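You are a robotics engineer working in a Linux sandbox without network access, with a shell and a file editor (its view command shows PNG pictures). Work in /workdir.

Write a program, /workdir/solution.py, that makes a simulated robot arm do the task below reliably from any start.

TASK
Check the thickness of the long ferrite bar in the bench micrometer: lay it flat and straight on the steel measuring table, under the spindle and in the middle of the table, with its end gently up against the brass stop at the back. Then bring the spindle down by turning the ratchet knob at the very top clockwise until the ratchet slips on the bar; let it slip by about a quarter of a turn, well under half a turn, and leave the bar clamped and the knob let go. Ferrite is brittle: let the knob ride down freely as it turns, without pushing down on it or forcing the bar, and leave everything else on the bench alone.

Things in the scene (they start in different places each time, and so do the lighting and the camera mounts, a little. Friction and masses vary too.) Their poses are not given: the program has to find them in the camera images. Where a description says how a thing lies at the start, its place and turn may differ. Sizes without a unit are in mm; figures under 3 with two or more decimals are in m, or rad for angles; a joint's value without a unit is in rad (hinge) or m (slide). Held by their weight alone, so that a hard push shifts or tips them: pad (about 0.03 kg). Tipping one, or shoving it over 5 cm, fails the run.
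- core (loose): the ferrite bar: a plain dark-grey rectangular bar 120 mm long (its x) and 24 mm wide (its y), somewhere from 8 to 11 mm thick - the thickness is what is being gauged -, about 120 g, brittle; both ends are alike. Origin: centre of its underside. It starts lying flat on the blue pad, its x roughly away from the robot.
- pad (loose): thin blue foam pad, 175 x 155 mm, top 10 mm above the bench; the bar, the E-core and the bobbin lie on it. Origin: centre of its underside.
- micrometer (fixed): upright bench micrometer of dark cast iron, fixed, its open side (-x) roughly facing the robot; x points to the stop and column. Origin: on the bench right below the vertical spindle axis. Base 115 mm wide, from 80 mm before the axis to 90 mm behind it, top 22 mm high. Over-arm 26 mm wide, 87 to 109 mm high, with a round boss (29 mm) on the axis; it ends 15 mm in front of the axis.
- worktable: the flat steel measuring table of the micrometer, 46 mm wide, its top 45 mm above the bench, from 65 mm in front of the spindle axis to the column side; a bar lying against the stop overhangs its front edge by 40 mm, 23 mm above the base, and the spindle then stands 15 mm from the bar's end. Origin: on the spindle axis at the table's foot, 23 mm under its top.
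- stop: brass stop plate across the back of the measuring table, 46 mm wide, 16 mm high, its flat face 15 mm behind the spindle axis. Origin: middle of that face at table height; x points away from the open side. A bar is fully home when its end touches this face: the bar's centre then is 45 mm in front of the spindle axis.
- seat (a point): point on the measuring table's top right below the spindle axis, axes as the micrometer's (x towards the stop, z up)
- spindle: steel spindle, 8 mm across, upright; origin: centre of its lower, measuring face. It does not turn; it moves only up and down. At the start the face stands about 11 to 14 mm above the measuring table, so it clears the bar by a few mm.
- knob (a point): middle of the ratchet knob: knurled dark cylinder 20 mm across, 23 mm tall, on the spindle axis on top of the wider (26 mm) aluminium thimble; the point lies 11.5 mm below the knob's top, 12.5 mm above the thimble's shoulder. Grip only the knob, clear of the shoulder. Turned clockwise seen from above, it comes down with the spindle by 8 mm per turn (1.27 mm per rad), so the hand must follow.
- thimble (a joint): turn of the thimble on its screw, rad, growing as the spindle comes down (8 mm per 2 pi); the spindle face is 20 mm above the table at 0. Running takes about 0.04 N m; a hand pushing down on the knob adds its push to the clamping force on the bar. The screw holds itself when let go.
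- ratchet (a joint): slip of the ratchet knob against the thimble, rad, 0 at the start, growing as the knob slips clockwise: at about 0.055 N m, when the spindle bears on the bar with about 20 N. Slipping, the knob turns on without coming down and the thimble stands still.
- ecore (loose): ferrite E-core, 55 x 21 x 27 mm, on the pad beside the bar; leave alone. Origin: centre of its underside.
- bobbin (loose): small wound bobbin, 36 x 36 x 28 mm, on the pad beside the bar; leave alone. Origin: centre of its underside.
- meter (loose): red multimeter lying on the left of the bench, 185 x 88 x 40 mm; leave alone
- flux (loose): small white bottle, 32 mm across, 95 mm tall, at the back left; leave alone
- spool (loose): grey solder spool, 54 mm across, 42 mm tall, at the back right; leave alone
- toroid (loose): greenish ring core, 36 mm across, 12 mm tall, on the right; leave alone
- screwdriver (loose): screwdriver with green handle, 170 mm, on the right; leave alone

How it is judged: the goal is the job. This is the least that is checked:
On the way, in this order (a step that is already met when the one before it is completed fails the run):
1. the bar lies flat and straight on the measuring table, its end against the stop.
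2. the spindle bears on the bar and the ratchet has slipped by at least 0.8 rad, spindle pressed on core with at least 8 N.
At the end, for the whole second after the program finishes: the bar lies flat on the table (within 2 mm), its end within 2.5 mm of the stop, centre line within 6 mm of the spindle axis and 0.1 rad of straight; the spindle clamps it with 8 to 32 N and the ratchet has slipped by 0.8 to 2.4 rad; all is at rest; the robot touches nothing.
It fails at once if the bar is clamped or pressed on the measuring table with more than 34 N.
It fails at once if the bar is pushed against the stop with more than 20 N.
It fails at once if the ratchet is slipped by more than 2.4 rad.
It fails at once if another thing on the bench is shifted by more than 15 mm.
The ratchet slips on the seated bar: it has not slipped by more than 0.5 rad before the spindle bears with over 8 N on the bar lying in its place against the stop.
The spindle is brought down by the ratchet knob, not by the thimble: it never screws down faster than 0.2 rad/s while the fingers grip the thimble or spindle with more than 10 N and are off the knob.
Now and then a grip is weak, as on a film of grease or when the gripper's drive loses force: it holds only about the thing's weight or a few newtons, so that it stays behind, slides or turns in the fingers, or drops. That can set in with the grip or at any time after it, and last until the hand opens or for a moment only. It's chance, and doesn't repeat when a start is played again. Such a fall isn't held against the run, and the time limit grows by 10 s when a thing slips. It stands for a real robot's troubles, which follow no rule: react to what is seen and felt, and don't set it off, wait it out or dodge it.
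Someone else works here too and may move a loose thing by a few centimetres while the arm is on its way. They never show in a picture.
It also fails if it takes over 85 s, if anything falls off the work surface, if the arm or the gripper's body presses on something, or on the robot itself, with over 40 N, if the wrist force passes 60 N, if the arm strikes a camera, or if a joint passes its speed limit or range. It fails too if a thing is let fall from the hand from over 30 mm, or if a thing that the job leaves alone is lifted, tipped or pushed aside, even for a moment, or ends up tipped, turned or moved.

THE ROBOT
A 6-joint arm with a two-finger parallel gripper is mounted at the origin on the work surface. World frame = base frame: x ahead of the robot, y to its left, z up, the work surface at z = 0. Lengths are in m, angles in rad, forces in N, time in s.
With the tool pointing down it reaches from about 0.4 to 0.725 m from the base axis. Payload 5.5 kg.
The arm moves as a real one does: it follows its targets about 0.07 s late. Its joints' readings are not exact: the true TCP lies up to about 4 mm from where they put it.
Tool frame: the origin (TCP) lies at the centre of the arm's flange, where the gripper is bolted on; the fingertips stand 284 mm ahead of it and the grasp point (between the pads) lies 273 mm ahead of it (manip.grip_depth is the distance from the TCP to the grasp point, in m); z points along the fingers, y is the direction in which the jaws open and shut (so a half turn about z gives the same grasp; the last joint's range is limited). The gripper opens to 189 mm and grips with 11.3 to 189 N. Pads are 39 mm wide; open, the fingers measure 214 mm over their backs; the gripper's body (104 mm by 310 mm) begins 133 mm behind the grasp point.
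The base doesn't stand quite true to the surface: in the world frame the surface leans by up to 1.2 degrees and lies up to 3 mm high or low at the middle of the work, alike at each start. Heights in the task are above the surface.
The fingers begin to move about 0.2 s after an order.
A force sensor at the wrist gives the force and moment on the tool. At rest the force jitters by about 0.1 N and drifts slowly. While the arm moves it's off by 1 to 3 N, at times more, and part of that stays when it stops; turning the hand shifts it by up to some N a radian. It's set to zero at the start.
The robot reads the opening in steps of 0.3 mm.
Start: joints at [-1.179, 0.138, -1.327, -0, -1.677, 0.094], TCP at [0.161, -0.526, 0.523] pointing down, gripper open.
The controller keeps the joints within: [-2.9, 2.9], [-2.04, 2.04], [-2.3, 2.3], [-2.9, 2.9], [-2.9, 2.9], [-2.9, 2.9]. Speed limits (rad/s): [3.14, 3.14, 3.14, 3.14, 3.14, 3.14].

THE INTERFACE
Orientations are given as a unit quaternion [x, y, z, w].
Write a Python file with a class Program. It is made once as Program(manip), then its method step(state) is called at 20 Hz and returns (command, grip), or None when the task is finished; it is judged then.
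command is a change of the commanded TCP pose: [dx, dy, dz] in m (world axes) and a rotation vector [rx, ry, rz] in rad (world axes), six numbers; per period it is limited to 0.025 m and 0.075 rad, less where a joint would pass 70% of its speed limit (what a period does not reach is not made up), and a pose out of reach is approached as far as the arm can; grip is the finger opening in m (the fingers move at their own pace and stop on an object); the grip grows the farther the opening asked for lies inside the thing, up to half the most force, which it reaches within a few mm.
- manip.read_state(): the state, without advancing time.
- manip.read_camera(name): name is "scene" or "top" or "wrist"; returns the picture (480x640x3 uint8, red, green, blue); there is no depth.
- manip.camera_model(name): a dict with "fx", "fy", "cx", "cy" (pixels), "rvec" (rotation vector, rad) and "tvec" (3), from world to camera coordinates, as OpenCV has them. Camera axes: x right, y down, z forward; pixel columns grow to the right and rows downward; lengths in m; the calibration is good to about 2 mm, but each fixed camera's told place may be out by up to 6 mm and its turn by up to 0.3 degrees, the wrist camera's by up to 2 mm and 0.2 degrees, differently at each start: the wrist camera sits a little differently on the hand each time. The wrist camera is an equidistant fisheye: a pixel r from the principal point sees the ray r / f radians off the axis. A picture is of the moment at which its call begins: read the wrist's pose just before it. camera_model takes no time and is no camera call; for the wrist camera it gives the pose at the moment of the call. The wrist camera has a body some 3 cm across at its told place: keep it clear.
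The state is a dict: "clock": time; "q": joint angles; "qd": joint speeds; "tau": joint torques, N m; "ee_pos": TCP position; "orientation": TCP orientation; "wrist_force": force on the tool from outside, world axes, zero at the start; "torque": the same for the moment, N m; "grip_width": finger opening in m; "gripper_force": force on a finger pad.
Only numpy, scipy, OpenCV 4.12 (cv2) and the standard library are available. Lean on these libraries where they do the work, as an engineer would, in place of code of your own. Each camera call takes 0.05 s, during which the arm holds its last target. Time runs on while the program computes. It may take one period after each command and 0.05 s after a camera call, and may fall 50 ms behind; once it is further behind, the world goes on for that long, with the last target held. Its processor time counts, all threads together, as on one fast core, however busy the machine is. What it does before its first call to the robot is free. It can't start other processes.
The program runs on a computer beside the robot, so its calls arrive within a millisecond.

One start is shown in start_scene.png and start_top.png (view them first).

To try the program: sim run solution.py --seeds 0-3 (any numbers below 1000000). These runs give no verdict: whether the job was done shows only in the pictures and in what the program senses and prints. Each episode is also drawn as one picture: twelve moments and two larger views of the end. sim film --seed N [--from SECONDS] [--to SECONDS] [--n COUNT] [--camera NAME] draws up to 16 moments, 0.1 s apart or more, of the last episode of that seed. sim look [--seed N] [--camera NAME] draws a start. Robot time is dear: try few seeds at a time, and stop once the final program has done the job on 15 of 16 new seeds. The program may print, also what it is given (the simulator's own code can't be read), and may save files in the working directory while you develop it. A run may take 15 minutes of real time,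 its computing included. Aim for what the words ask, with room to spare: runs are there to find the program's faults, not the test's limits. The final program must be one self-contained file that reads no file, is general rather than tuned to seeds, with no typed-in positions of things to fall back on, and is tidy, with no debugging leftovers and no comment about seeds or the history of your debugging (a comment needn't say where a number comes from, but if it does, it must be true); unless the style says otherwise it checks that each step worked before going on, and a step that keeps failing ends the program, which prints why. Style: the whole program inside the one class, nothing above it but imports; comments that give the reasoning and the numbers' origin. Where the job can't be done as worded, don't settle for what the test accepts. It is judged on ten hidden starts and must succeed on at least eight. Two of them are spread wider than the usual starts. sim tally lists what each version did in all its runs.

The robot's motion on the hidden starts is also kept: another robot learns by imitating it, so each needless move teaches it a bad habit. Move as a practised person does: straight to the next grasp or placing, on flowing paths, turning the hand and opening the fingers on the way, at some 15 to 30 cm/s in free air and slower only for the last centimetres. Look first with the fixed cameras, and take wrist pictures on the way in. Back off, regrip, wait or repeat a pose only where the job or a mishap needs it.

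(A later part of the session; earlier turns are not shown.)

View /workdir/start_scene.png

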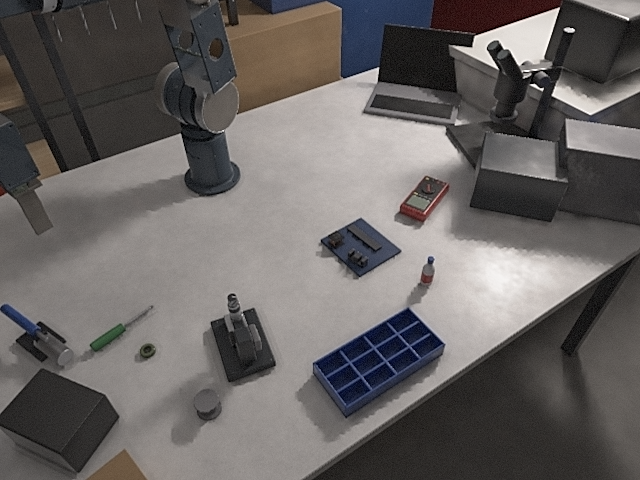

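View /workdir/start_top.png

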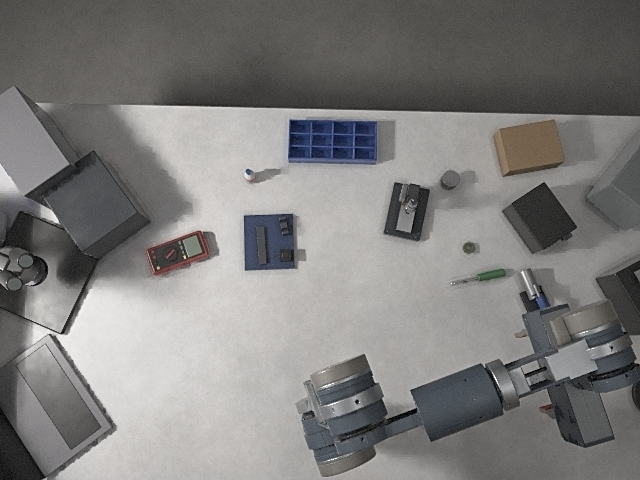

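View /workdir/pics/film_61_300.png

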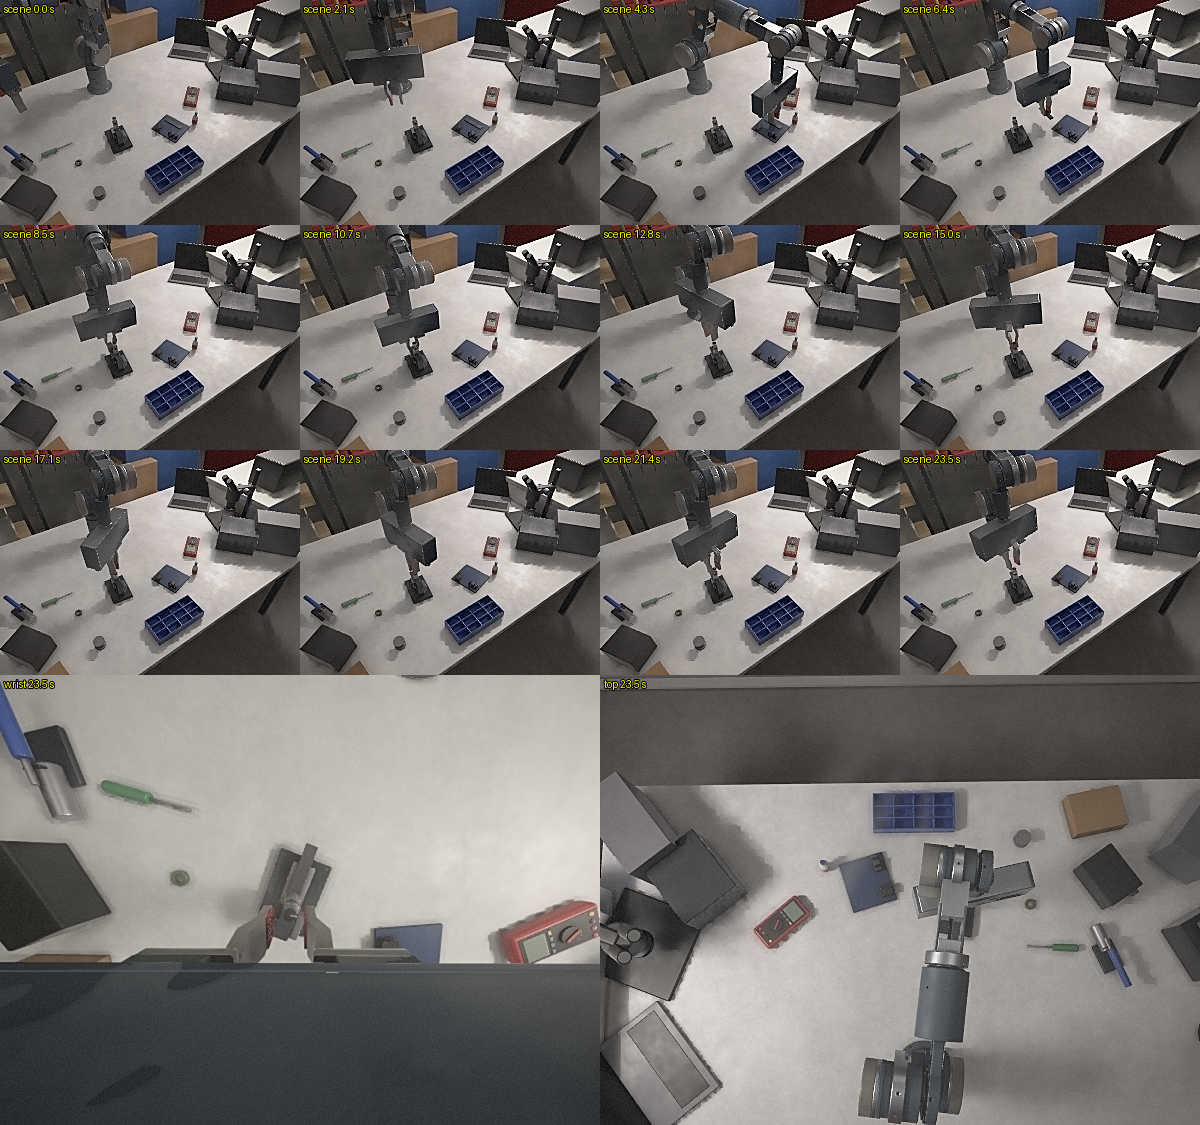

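```bash
cd /workdir && sim run solution.py --seeds 304-309 | grep -v drawn
```

```text
seed 304: ran (22.02 s, 0.12 s of it while the program computed)
  peaks (forces smoothed over 0.04 s; joint_speed as a share of its limit): {'wrist_N': 7.73, 'joint_speed': 0.45}
  printed:
    The bar is clamped; the ratchet slipped by about 1.60 rad.
seed 305: ran (22.18 s, 0.08 s of it while the program computed)
  peaks (forces smoothed over 0.04 s; joint_speed as a share of its limit): {'wrist_N': 8.17, 'joint_speed': 0.44}
  printed:
    The bar is clamped; the ratchet slipped by about 1.58 rad.
seed 306: ran (23.59 s, 0.14 s of it while the program computed)
  peaks (forces smoothed over 0.04 s; joint_speed as a share of its limit): {'wrist_N': 8.32, 'joint_speed': 0.44}
  printed:
    The bar is clamped; the ratchet slipped by about 1.57 rad.
seed 307: ran (20.36 s, 0.11 s of it while the program computed)
  peaks (forces smoothed over 0.04 s; joint_speed as a share of its limit): {'wrist_N': 7.93, 'joint_speed': 0.45}
  printed:
    The bar is clamped; the ratchet slipped by about 1.58 rad.
seed 308: ran (23.36 s, 0.11 s of it while the program computed)
  peaks (forces smoothed over 0.04 s; joint_speed as a share of its limit): {'wrist_N': 9.25, 'joint_speed': 0.44}
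  printed:
    The bar is clamped; the ratchet slipped by about 1.60 rad.
seed 309: ran (35.69 s, 0.39 s of it while the program computed)
  peaks (forces smoothed over 0.04 s; joint_speed as a share of its limit): {'wrist_N': 20.05, 'joint_speed': 0.45}
  printed:
    The bar is not in the fingers: looking for it.
    The bar sits askew in the fingers: laying it down to grip it anew.
    The bar is clamped; the ratchet slipped by about 1.58 rad.
6 run
```

```bash
cd /workdir && sim film --seed 309 --from 4 --to 19 --n 16 --camera wrist; ls -t pics | head -8; sim tally | tail -2
```

```text
picture: /workdir/pics/part_1_309.png
part_1_309.png
film_67_309.png
film_67_308.png
film_67_307.png
film_67_306.png
film_67_305.png
film_67_304.png
film_61_303.png
version 13, dbg.py: 3 runs, on seeds 0-1; peak wrist force 8 N, highest fall 47 mm, largest shift of a thing to be left alone 2 mm
version 14, solution.py as it stands: 10 runs, on seeds 300-309; peak wrist force 20 N, highest fall 4 mm, largest shift of a thing to be left alone 2 mm
```

View /workdir/pics/part_1_309.png

View /workdir/pics/film_67_309.png

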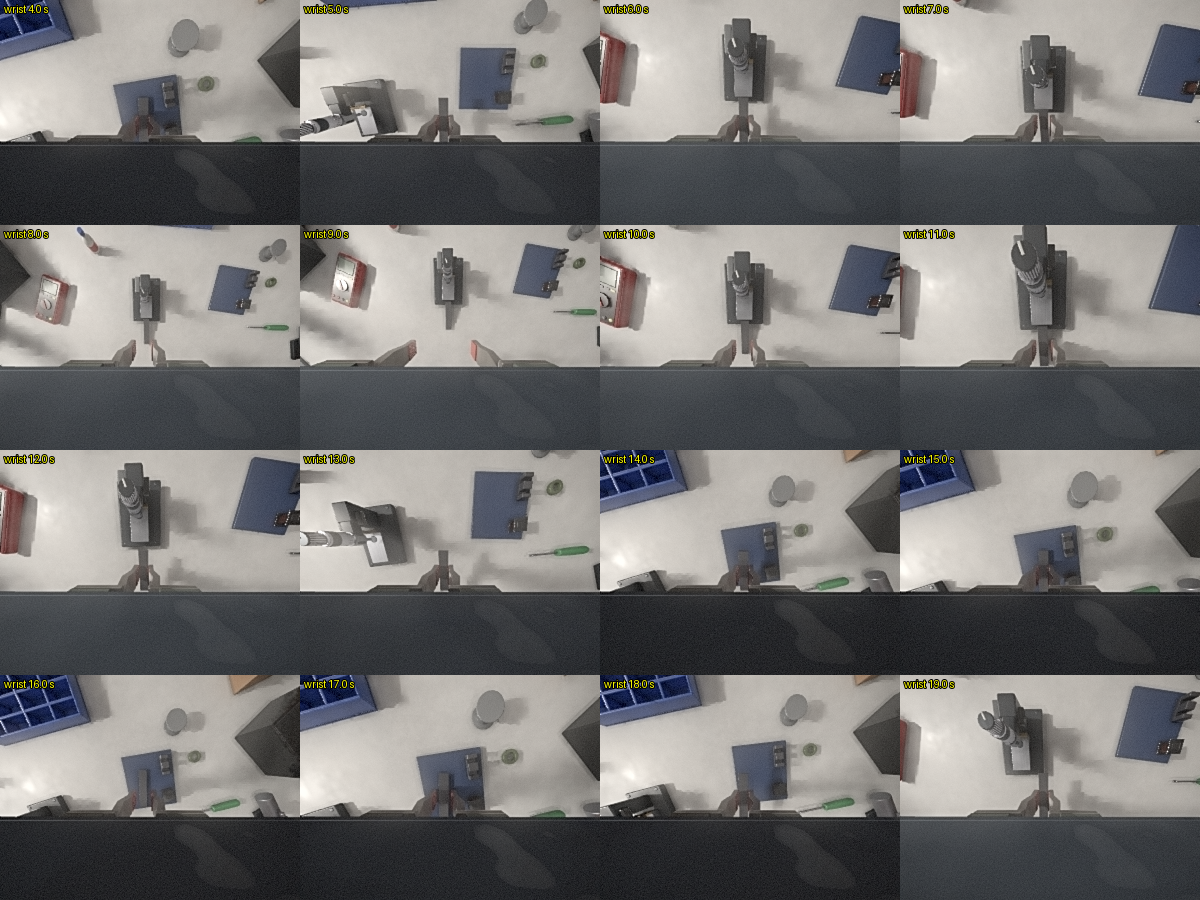

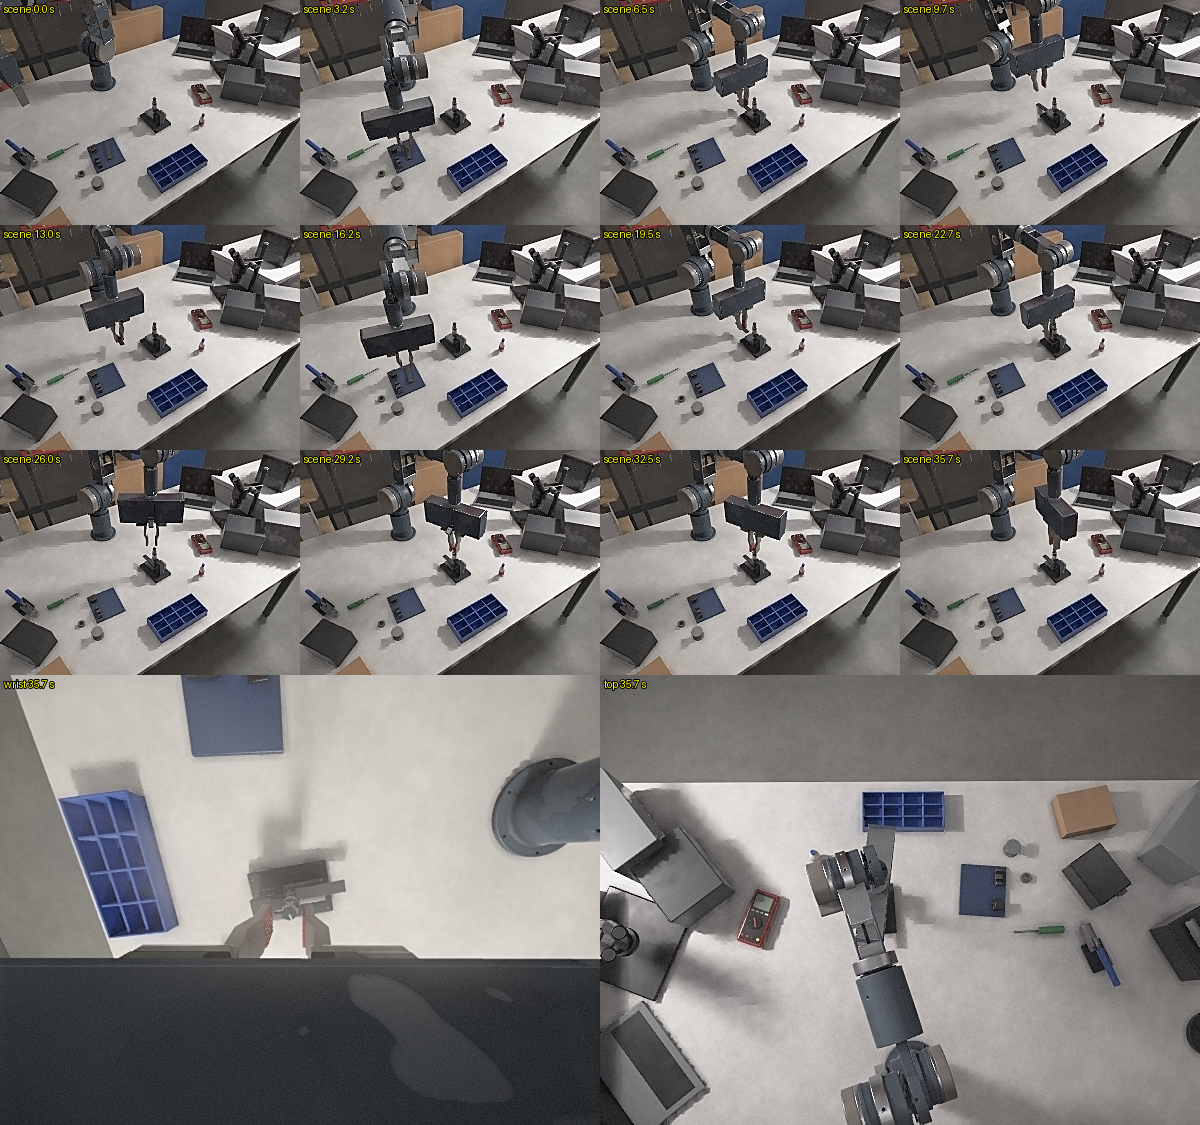

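```bash
cd /workdir && sim run solution.py --seeds 310-315 | grep -v drawn; sim tally | tail -1; python3 - <<'E'
import cv2,glob,numpy as np
T=[]
for s in range(300,316):
    im=cv2.imread(sorted(glob.glob(f'pics/film_*_{s}.png'))[-1])
    c=im[675+135:675+295,210:380]; c=cv2.resize(c,(340,320),interpolation=cv2.INTER_CUBIC)
    cv2.putText(c,str(s),(4,18),0,.6,(0,0,255),2); T.append(c)
cv2.imwrite('v.png',np.vstack([np.hstack(T[i:i+4]) for i in range(0,16,4)]))
E
```

View /workdir/v.png

```text
seed 310: ran (24.31 s, 0.11 s of it while the program computed)
  peaks (forces smoothed over 0.04 s; joint_speed as a share of its limit): {'wrist_N': 8.09, 'joint_speed': 0.45}
  printed:
    The bar is not in the fingers: looking for it.
    The bar is clamped; the ratchet slipped by about 1.60 rad.
seed 311: ran (21.36 s, 0.11 s of it while the program computed)
  peaks (forces smoothed over 0.04 s; joint_speed as a share of its limit): {'wrist_N': 8.05, 'joint_speed': 0.45}
  printed:
    The bar is clamped; the ratchet slipped by about 1.60 rad.
seed 312: ran (21.17 s, 0.12 s of it while the program computed)
  peaks (forces smoothed over 0.04 s; joint_speed as a share of its limit): {'wrist_N': 9.36, 'joint_speed': 0.46}
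  printed:
    The bar is clamped; the ratchet slipped by about 1.58 rad.
seed 313: ran (21.86 s, 0.11 s of it while the program computed)
  peaks (forces smoothed over 0.04 s; joint_speed as a share of its limit): {'wrist_N': 8.15, 'joint_speed': 0.46}
  printed:
    The bar is clamped; the ratchet slipped by about 1.61 rad.
seed 314: ran (17.26 s, 0.11 s of it while the program computed)
  peaks (forces smoothed over 0.04 s; joint_speed as a share of its limit): {'wrist_N': 26.88, 'joint_speed': 0.44}
  printed:
    Stopped: the knob jams the hand.
seed 315: ran (23.97 s, 0.12 s of it while the program computed)
  peaks (forces smoothed over 0.04 s; joint_speed as a share of its limit): {'wrist_N': 9.54, 'joint_speed': 0.45}
  printed:
    The bar is not in the fingers: looking for it.
    The bar is clamped; the ratchet slipped by about 1.61 rad.
6 run
version 14, solution.py as it stands: 16 runs, on seeds 300-315; peak wrist force 27 N, highest fall 4 mm, largest shift of a thing to be left alone 2 mm
```

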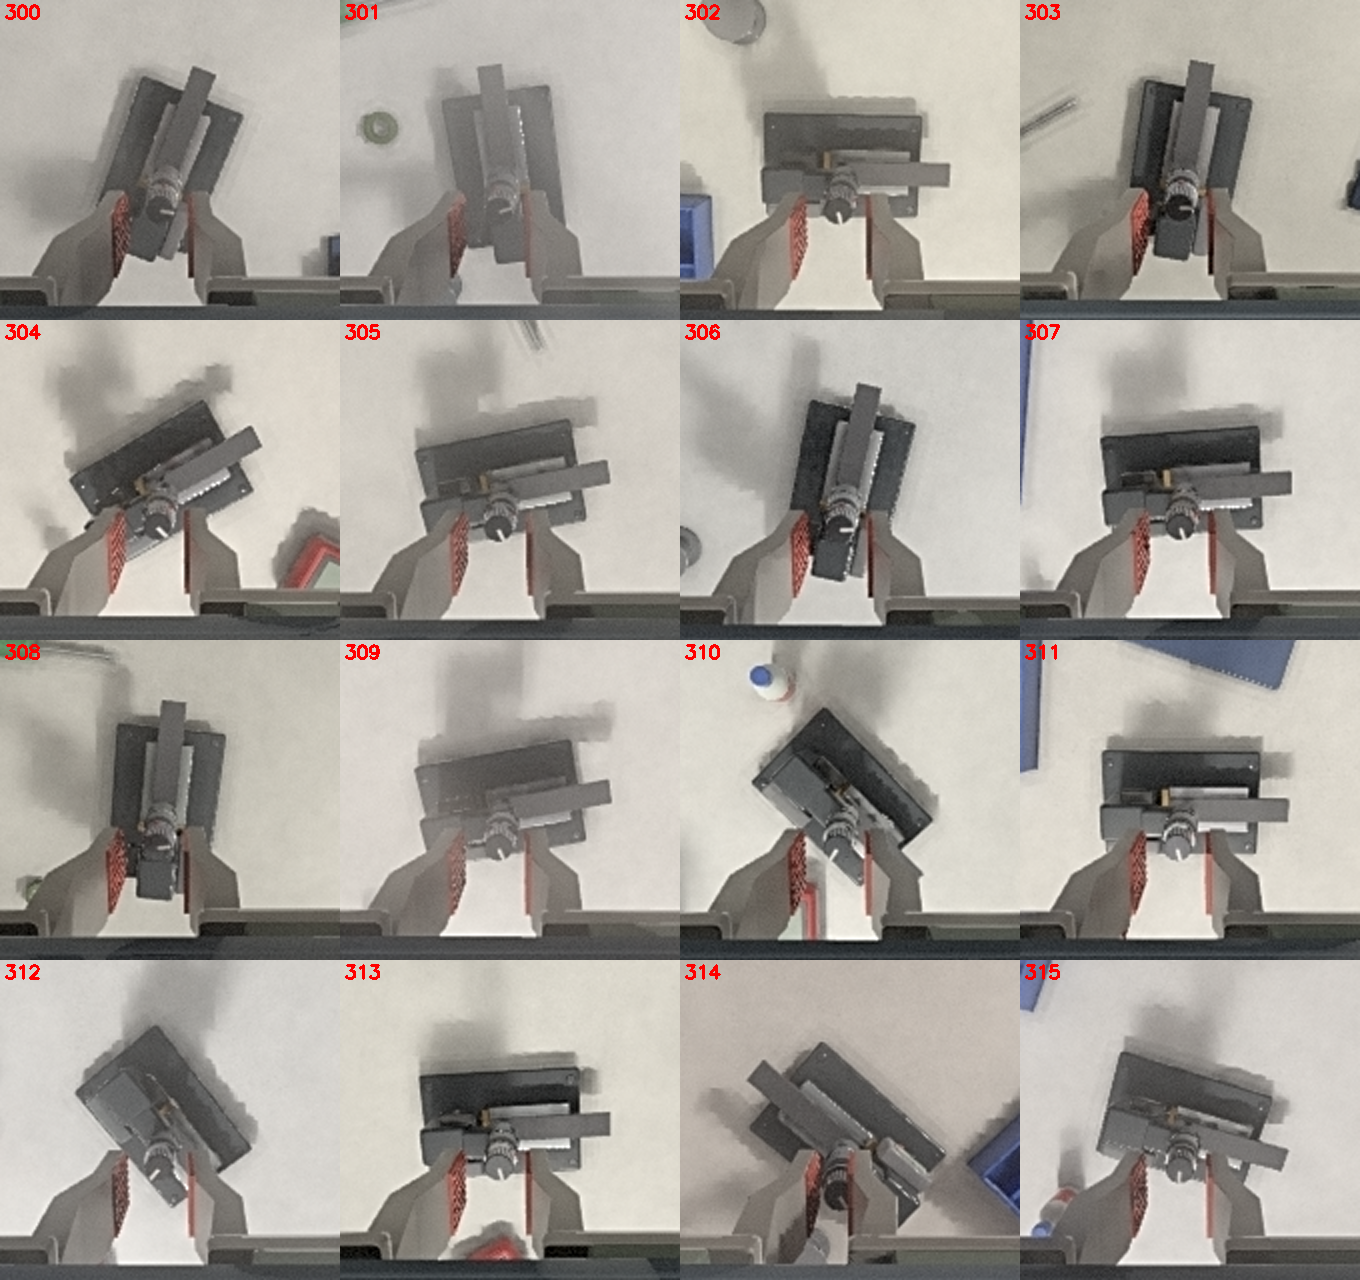

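```bash
cd /workdir && sim film --seed 314 --from 14.2 --to 17.26 --n 16 --camera wrist; ls -t pics | head -1; ls pics/film_*_314.png
```

```text
picture: /workdir/pics/part_2_314.png
part_2_314.png
pics/film_73_314.png
```

View /workdir/pics/part_2_314.png

View /workdir/pics/film_73_314.png

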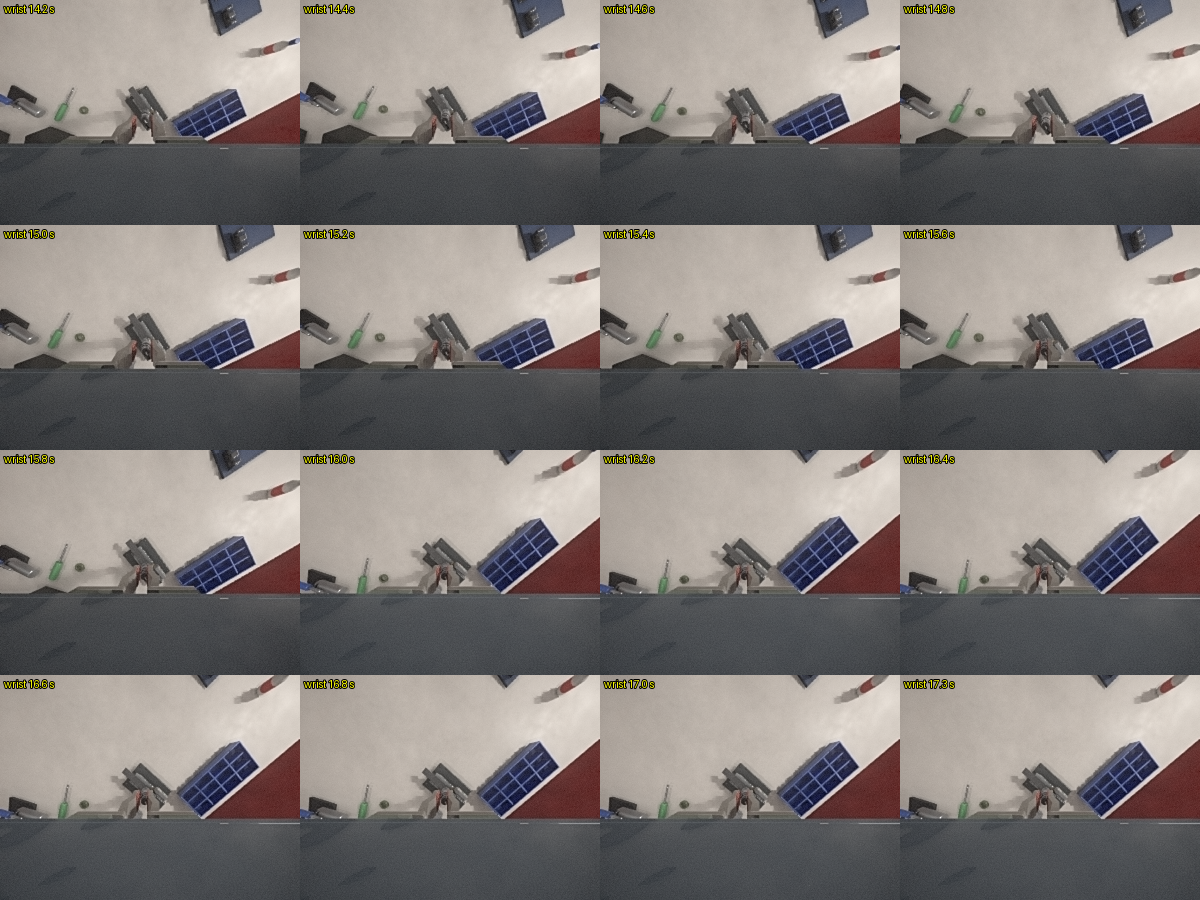

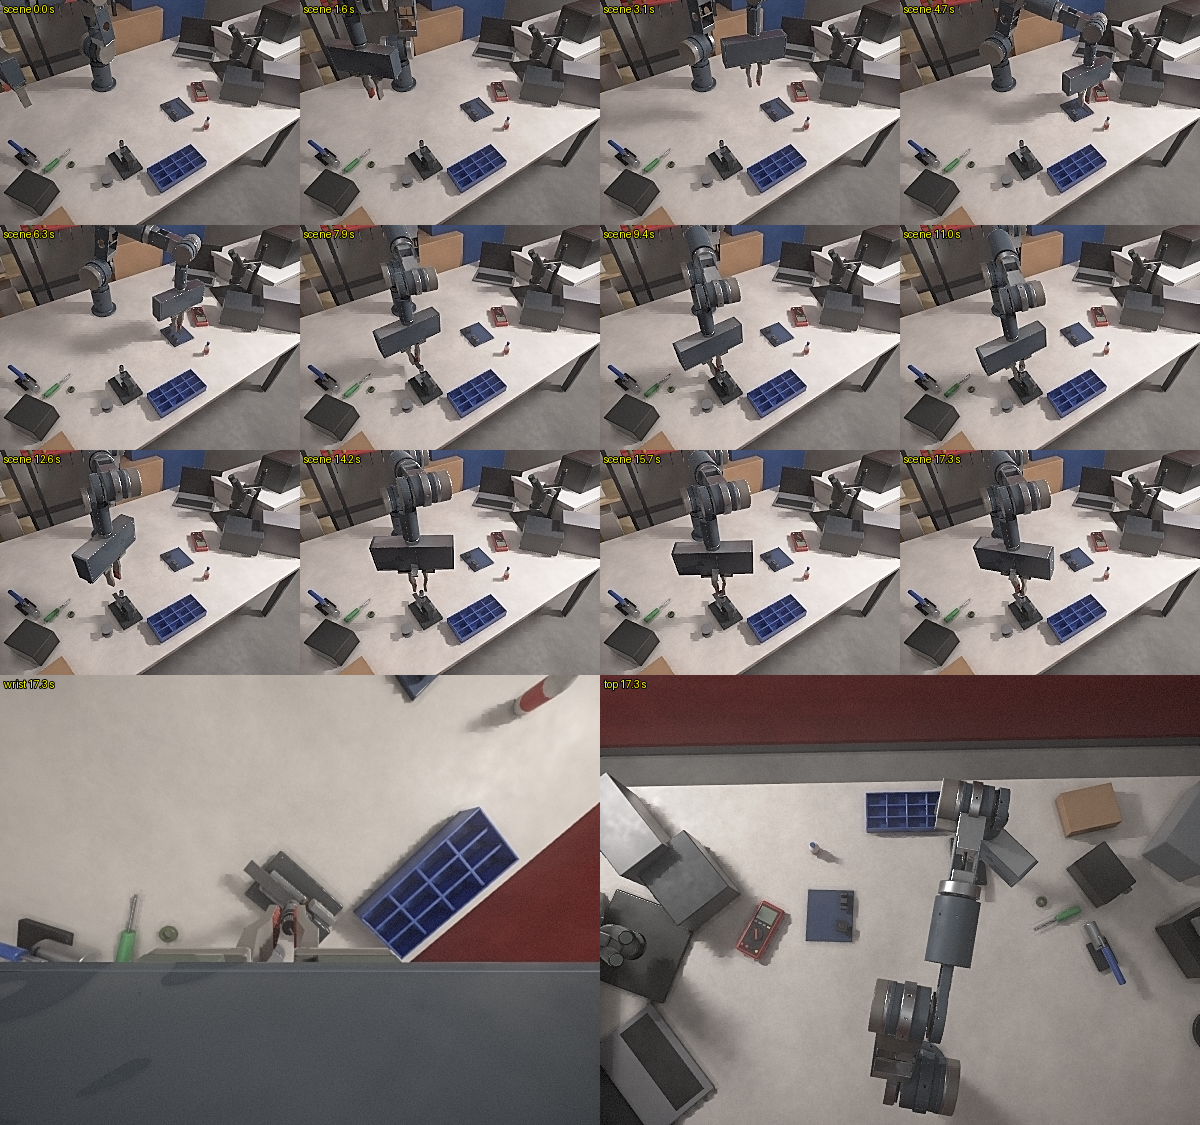

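```bash
cd /workdir && cp solution.py solution_v14.py && rm -f d/*; cat solution_dbg.py dbg_tail.py > dbg.py; sim run dbg.py --seeds 314 > out.txt; cat out.txt; python3 -c "
import pickle,glob,numpy as np
np.set_printoptions(precision=4,suppress=True,linewidth=220)
D=pickle.load(open(glob.glob('d/*.pkl')[0],'rb'))
for l in D['log'][::2]:
    if 11<l['clock']<18: print(round(l['clock'],2),l['hand'],((l['hand']-l['aim'])[:3]*1e3).round(1),l['force'].round(1),round(l['grip_width'],4),np.round(l['q'],3))
"
```

```text
seed 314: ran (17.26 s, 0.11 s of it while the program computed)
  peaks (forces smoothed over 0.04 s; joint_speed as a share of its limit): {'wrist_N': 26.88, 'joint_speed': 0.44}
  printed:
    0.00 mount 0 [ 0.1641 -0.5272  0.2361 -1.273   0.0065] 1.0
    0.00 survey 0.725 [ 0.6763 -0.1832 -0.0055  0.0392  0.    ] 0.7702 [ 0.5038  0.2876  0.0045 -0.0308  0.    ] 0.5682 [ 0.5139  0.3335  0.014  -0.0016  0.    ]
    3.81 pad 2 [ 0.506   0.284   0.0045 -0.0493  0.    ] 0.9167
    3.86 bar 2 [0.5179 0.3325 0.014  0.0159 0.    ] 0.9615
    4.31 bar 3 [0.5167 0.3316 0.014  0.016  0.    ] 1.0
    4.31 grasp 0.06 0.038 629
    5.61 grip 0.0233 61.6916
    7.71 mic 4 [ 0.6758 -0.1861 -0.0055  0.0409  0.    ] 0.9231
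    8.01 mic 5 [ 0.676  -0.1856 -0.0055  0.0381  0.    ] 0.9697
    9.26 landed [-0.0251  0.0007] [-1.1747  0.1459  7.9061]
    11.46 stop [0.0152 0.0015] 2.7444 0.5364
    14.11 mic 6 [ 0.6669 -0.186  -0.0055  0.0397  0.    ] 0.7647
    14.11 bar 6 [ 0.6207 -0.187   0.049   0.0752  0.    ] 0.6429
    14.11 bar 6 [ 0.6207 -0.1871  0.049   0.0708  0.    ] 0.6429
    14.11 bar 6 [ 0.606  -0.1884  0.049   0.0397  0.    ] 0.0
    15.46 grip 0.0196 23.234
    15.46 mark 7 -0.0574 16.0846
    Stopped: the knob jams the hand.
    d/r17234_26336.pkl
seed 314 drawn, picture: /workdir/pics/film_74_314.png
1 run
11.01 [ 0.6294 -0.1873  0.0426  0.0381 -0.0008] [-0.4  0.   0.4] [ 1.8 -0.5 -1.3] 0.0233 [-0.208  0.454 -1.331 -0.003 -1.351 -0.246]
11.11 [ 0.6299 -0.1872  0.0426  0.0381 -0.0008] [-0.4  0.   0.4] [ 1.6 -0.4 -1.5] 0.0233 [-0.208  0.455 -1.329 -0.003 -1.351 -0.245]
11.21 [ 0.6304 -0.1872  0.0426  0.0381 -0.0008] [-0.4  0.1  0.4] [ 1.6 -0.2 -1.1] 0.0233 [-0.208  0.456 -1.327 -0.003 -1.352 -0.245]
11.31 [ 0.6309 -0.1872  0.0426  0.0381 -0.0008] [-0.4  0.1  0.4] [ 1.7 -0.3 -1. ] 0.0233 [-0.208  0.458 -1.325 -0.003 -1.352 -0.245]
11.41 [ 0.6312 -0.1872  0.0426  0.0381 -0.0005] [-0.5  0.1  0.4] [ 0.3 -0.2 -1. ] 0.0233 [-0.208  0.459 -1.324 -0.003 -1.353 -0.245]
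11.51 [ 0.6312 -0.1871  0.0424  0.038   0.0002] [-0.   0.   0.3] [-0.6 -0.5 -1.5] 0.0233 [-0.207  0.46  -1.323 -0.003 -1.354 -0.245]
11.61 [ 0.6312 -0.1871  0.0425  0.038   0.0002] [0.  0.  0.3] [-1.1 -0.6 -0.9] 0.0233 [-0.207  0.46  -1.323 -0.003 -1.354 -0.245]
11.71 [ 0.6313 -0.1871  0.0425  0.038   0.0001] [0.  0.  0.3] [ 2.4 -0.8 -0.4] 0.03 [-0.207  0.46  -1.323 -0.003 -1.354 -0.245]
11.81 [ 0.6313 -0.1871  0.0425  0.038   0.0002] [ 0.   0.  -1.2] [ 1.7 -0.3 -0.1] 0.0372 [-0.207  0.46  -1.323 -0.003 -1.354 -0.245]
11.91 [ 0.6312 -0.1871  0.0426  0.038   0.0004] [ 0.9  0.1 -9. ] [ 2.4 -0.4 -2.4] 0.038 [-0.207  0.46  -1.322 -0.003 -1.354 -0.245]
12.01 [ 0.6293 -0.1867  0.0479  0.0379  0.0032] [  4.    0.7 -20.2] [ 2.6  0.5 -3.6] 0.038 [-0.207  0.455 -1.317 -0.003 -1.367 -0.245]
12.11 [ 0.6254 -0.186   0.0641  0.0379  0.0026] [  9.3   1.8 -25.2] [ 2.8 -0.2 -1.5] 0.038 [-0.207  0.435 -1.312 -0.003 -1.392 -0.245]
12.21 [ 0.6179 -0.1853  0.0861  0.0508  0.0007] [  9.3   2.8 -26.1] [1.5 0.9 1.3] 0.038 [-0.209  0.402 -1.31  -0.003 -1.425 -0.259]
12.31 [ 0.6105 -0.1854  0.1094  0.1024  0.0001] [  4.4   2.8 -27.1] [-0.2  1.3  0.7] 0.038 [-0.211  0.374 -1.3   -0.003 -1.463 -0.313]
12.41 [ 0.6073 -0.1855  0.1336  0.2062 -0.    ] [  1.3   2.7 -27.6] [ 1.8 -0.  -0.1] 0.038 [-0.212  0.359 -1.269 -0.003 -1.508 -0.418]
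12.51 [ 0.6069 -0.1856  0.1581  0.3389 -0.0002] [  0.    2.6 -23.4] [2.6 0.4 1.5] 0.038 [-0.212  0.355 -1.225 -0.003 -1.556 -0.551]
12.61 [ 0.6079 -0.1859  0.1805  0.477  -0.0021] [ -1.8   2.2 -11.4] [ 1.2 -0.3  1.7] 0.038 [-0.212  0.355 -1.18  -0.003 -1.598 -0.689]
12.71 [ 0.6107 -0.1865  0.1947  0.6154 -0.0044] [-3.3  1.4  0.8] [1.3 0.8 4. ] 0.038 [-0.212  0.36  -1.146 -0.003 -1.624 -0.828]
12.81 [ 0.6144 -0.1873  0.1981  0.7536 -0.0038] [-4.3  0.4  4.5] [2.6 1.2 0.4] 0.038 [-0.212  0.372 -1.124 -0.003 -1.634 -0.966]
12.91 [ 0.6186 -0.1878  0.1977  0.8924 -0.0027] [-4.8 -0.3  4.5] [3.8 0.3 0.5] 0.038 [-0.212  0.385 -1.107 -0.003 -1.637 -1.104]
13.01 [ 0.6231 -0.1878  0.1973  1.0321 -0.0019] [-5.  -0.5  4.4] [2.9 0.9 0.2] 0.038 [-0.21   0.399 -1.091 -0.003 -1.641 -1.243]
13.11 [ 0.6278 -0.1877  0.1969  1.172  -0.0011] [-5.  -0.5  4.4] [2.7 1.6 0.2] 0.038 [-0.209  0.413 -1.074 -0.003 -1.644 -1.381]
13.21 [ 0.6325 -0.1875  0.1966  1.312  -0.0004] [-5.1 -0.5  4.4] [ 3.   1.8 -0.6] 0.038 [-0.207  0.426 -1.057 -0.003 -1.648 -1.519]
13.31 [ 0.6372 -0.1874  0.1963  1.4519  0.0003] [-5.1 -0.5  4.4] [2.2 1.5 1.2] 0.038 [-0.205  0.44  -1.039 -0.003 -1.652 -1.657]
13.41 [ 0.6419 -0.1872  0.196   1.5919  0.0009] [-5.1 -0.5  4.4] [2.5 1.8 0.3] 0.038 [-0.203  0.454 -1.021 -0.003 -1.656 -1.796]
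13.51 [ 0.6466 -0.187   0.1957  1.7319  0.0015] [-5.1 -0.5  4.4] [2.5 2.7 0.8] 0.038 [-0.202  0.469 -1.003 -0.003 -1.66  -1.934]
13.61 [ 0.6513 -0.1868  0.1954  1.8719  0.0021] [-5.2 -0.5  4.5] [2.7 0.7 0.7] 0.038 [-0.2    0.483 -0.984 -0.003 -1.665 -2.072]
13.71 [ 0.656  -0.1866  0.195   2.0119  0.0026] [-5.2 -0.5  4.5] [1.7 1.7 0.7] 0.038 [-0.198  0.497 -0.965 -0.003 -1.669 -2.211]
13.81 [ 0.6607 -0.1864  0.1947  2.1519  0.003 ] [-5.2 -0.4  4.5] [0.7 2.5 0.4] 0.038 [-0.197  0.512 -0.945 -0.003 -1.674 -2.349]
13.91 [ 0.6654 -0.1862  0.1944  2.2919  0.0034] [-5.1 -0.4  4.5] [2.1 2.5 0.7] 0.038 [-0.195  0.527 -0.926 -0.003 -1.679 -2.487]
14.01 [ 0.6699 -0.186   0.1941  2.4277  0.0037] [-4.1 -0.4  4.4] [2.4 2.7 0.6] 0.038 [-0.194  0.542 -0.906 -0.003 -1.684 -2.622]
14.11 [ 0.6736 -0.1858  0.1938  2.5363  0.0038] [-2.  -0.2  4.3] [ 1.4  2.4 -0.2] 0.038 [-0.192  0.554 -0.89  -0.003 -1.689 -2.729]
14.26 [ 0.6755 -0.1857  0.1932  2.5968  0.0035] [ 1.3 -0.1  5.4] [ 2.6  2.4 -0.1] 0.038 [-0.192  0.56  -0.882 -0.003 -1.69  -2.789]
14.36 [ 0.675  -0.1856  0.1923  2.6087  0.0026] [4.6 0.2 8.7] [2.6 1.8 2.3] 0.038 [-0.192  0.56  -0.884 -0.003 -1.69  -2.801]
14.46 [ 0.6722 -0.185   0.1866  2.6092  0.0008] [4.7 0.9 8.6] [1.8 2.9 0.8] 0.038 [-0.192  0.551 -0.908 -0.003 -1.676 -2.801]
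14.56 [ 0.669  -0.1844  0.1801  2.6093 -0.0002] [2.1 1.6 7.3] [0.4 2.9 0.3] 0.038 [-0.192  0.54  -0.937 -0.003 -1.66  -2.801]
14.66 [ 0.6676 -0.1841  0.1742  2.6093 -0.0008] [0.7 1.8 6.4] [ 0.7  2.9 -0.1] 0.038 [-0.192  0.534 -0.956 -0.003 -1.647 -2.801]
14.76 [ 0.6673 -0.1843  0.1689  2.6084 -0.001 ] [0.3 1.6 5.6] [1.  2.7 0.6] 0.038 [-0.192  0.532 -0.969 -0.003 -1.635 -2.801]
14.86 [ 0.667  -0.1848  0.1642  2.6072 -0.0011] [0.1 1.1 3.8] [ 1.3  2.3 -0.6] 0.038 [-0.193  0.531 -0.98  -0.003 -1.626 -2.8  ]
14.96 [ 0.6668 -0.1853  0.1611  2.6062 -0.0011] [-0.1  0.7  1.5] [ 1.1  2.4 -0.4] 0.038 [-0.194  0.531 -0.988 -0.003 -1.619 -2.8  ]
15.06 [ 0.6667 -0.1856  0.16    2.6056 -0.0011] [-0.2  0.4  0.5] [1.  2.5 0.1] 0.038 [-0.194  0.53  -0.99  -0.003 -1.617 -2.8  ]
15.16 [ 0.6667 -0.1857  0.1599  2.6053 -0.0008] [-0.2  0.2  0.4] [1.2 2.4 0.2] 0.038 [-0.194  0.53  -0.991 -0.003 -1.616 -2.8  ]
15.26 [ 0.6674 -0.1847  0.16    2.6054 -0.0004] [0.5 1.3 0.5] [ 9.6 18.6  7. ] 0.0236 [-0.194  0.53  -0.991 -0.001 -1.615 -2.8  ]
15.36 [ 0.6682 -0.1834  0.1601  2.6055 -0.0001] [1.3 2.5 0.6] [10.5 20.   5.6] 0.0199 [-0.194  0.529 -0.991  0.002 -1.614 -2.8  ]
15.46 [ 0.6683 -0.1834  0.1601  2.6056 -0.0001] [1.4 2.6 0.6] [10.5 19.8  5. ] 0.0196 [-0.194  0.529 -0.991  0.002 -1.614 -2.8  ]
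15.61 [ 0.6683 -0.1834  0.1601  2.6042 -0.0001] [1.4 2.6 0.6] [10.7 19.9  5.3] 0.0196 [-0.194  0.529 -0.991  0.002 -1.614 -2.798]
15.71 [ 0.6683 -0.1834  0.1601  2.5855 -0.0002] [1.4 2.6 0.6] [10.5 21.   4.3] 0.0196 [-0.194  0.529 -0.991  0.002 -1.614 -2.78 ]
15.81 [ 0.6684 -0.1831  0.16    2.5303 -0.0007] [1.4 2.9 0.5] [11.6 22.7  2.8] 0.0196 [-0.194  0.529 -0.991  0.003 -1.614 -2.724]
15.91 [ 0.6687 -0.1828  0.16    2.4428 -0.0012] [1.8 3.2 0.5] [13.  23.7  0.9] 0.0196 [-0.194  0.529 -0.991  0.003 -1.614 -2.637]
```

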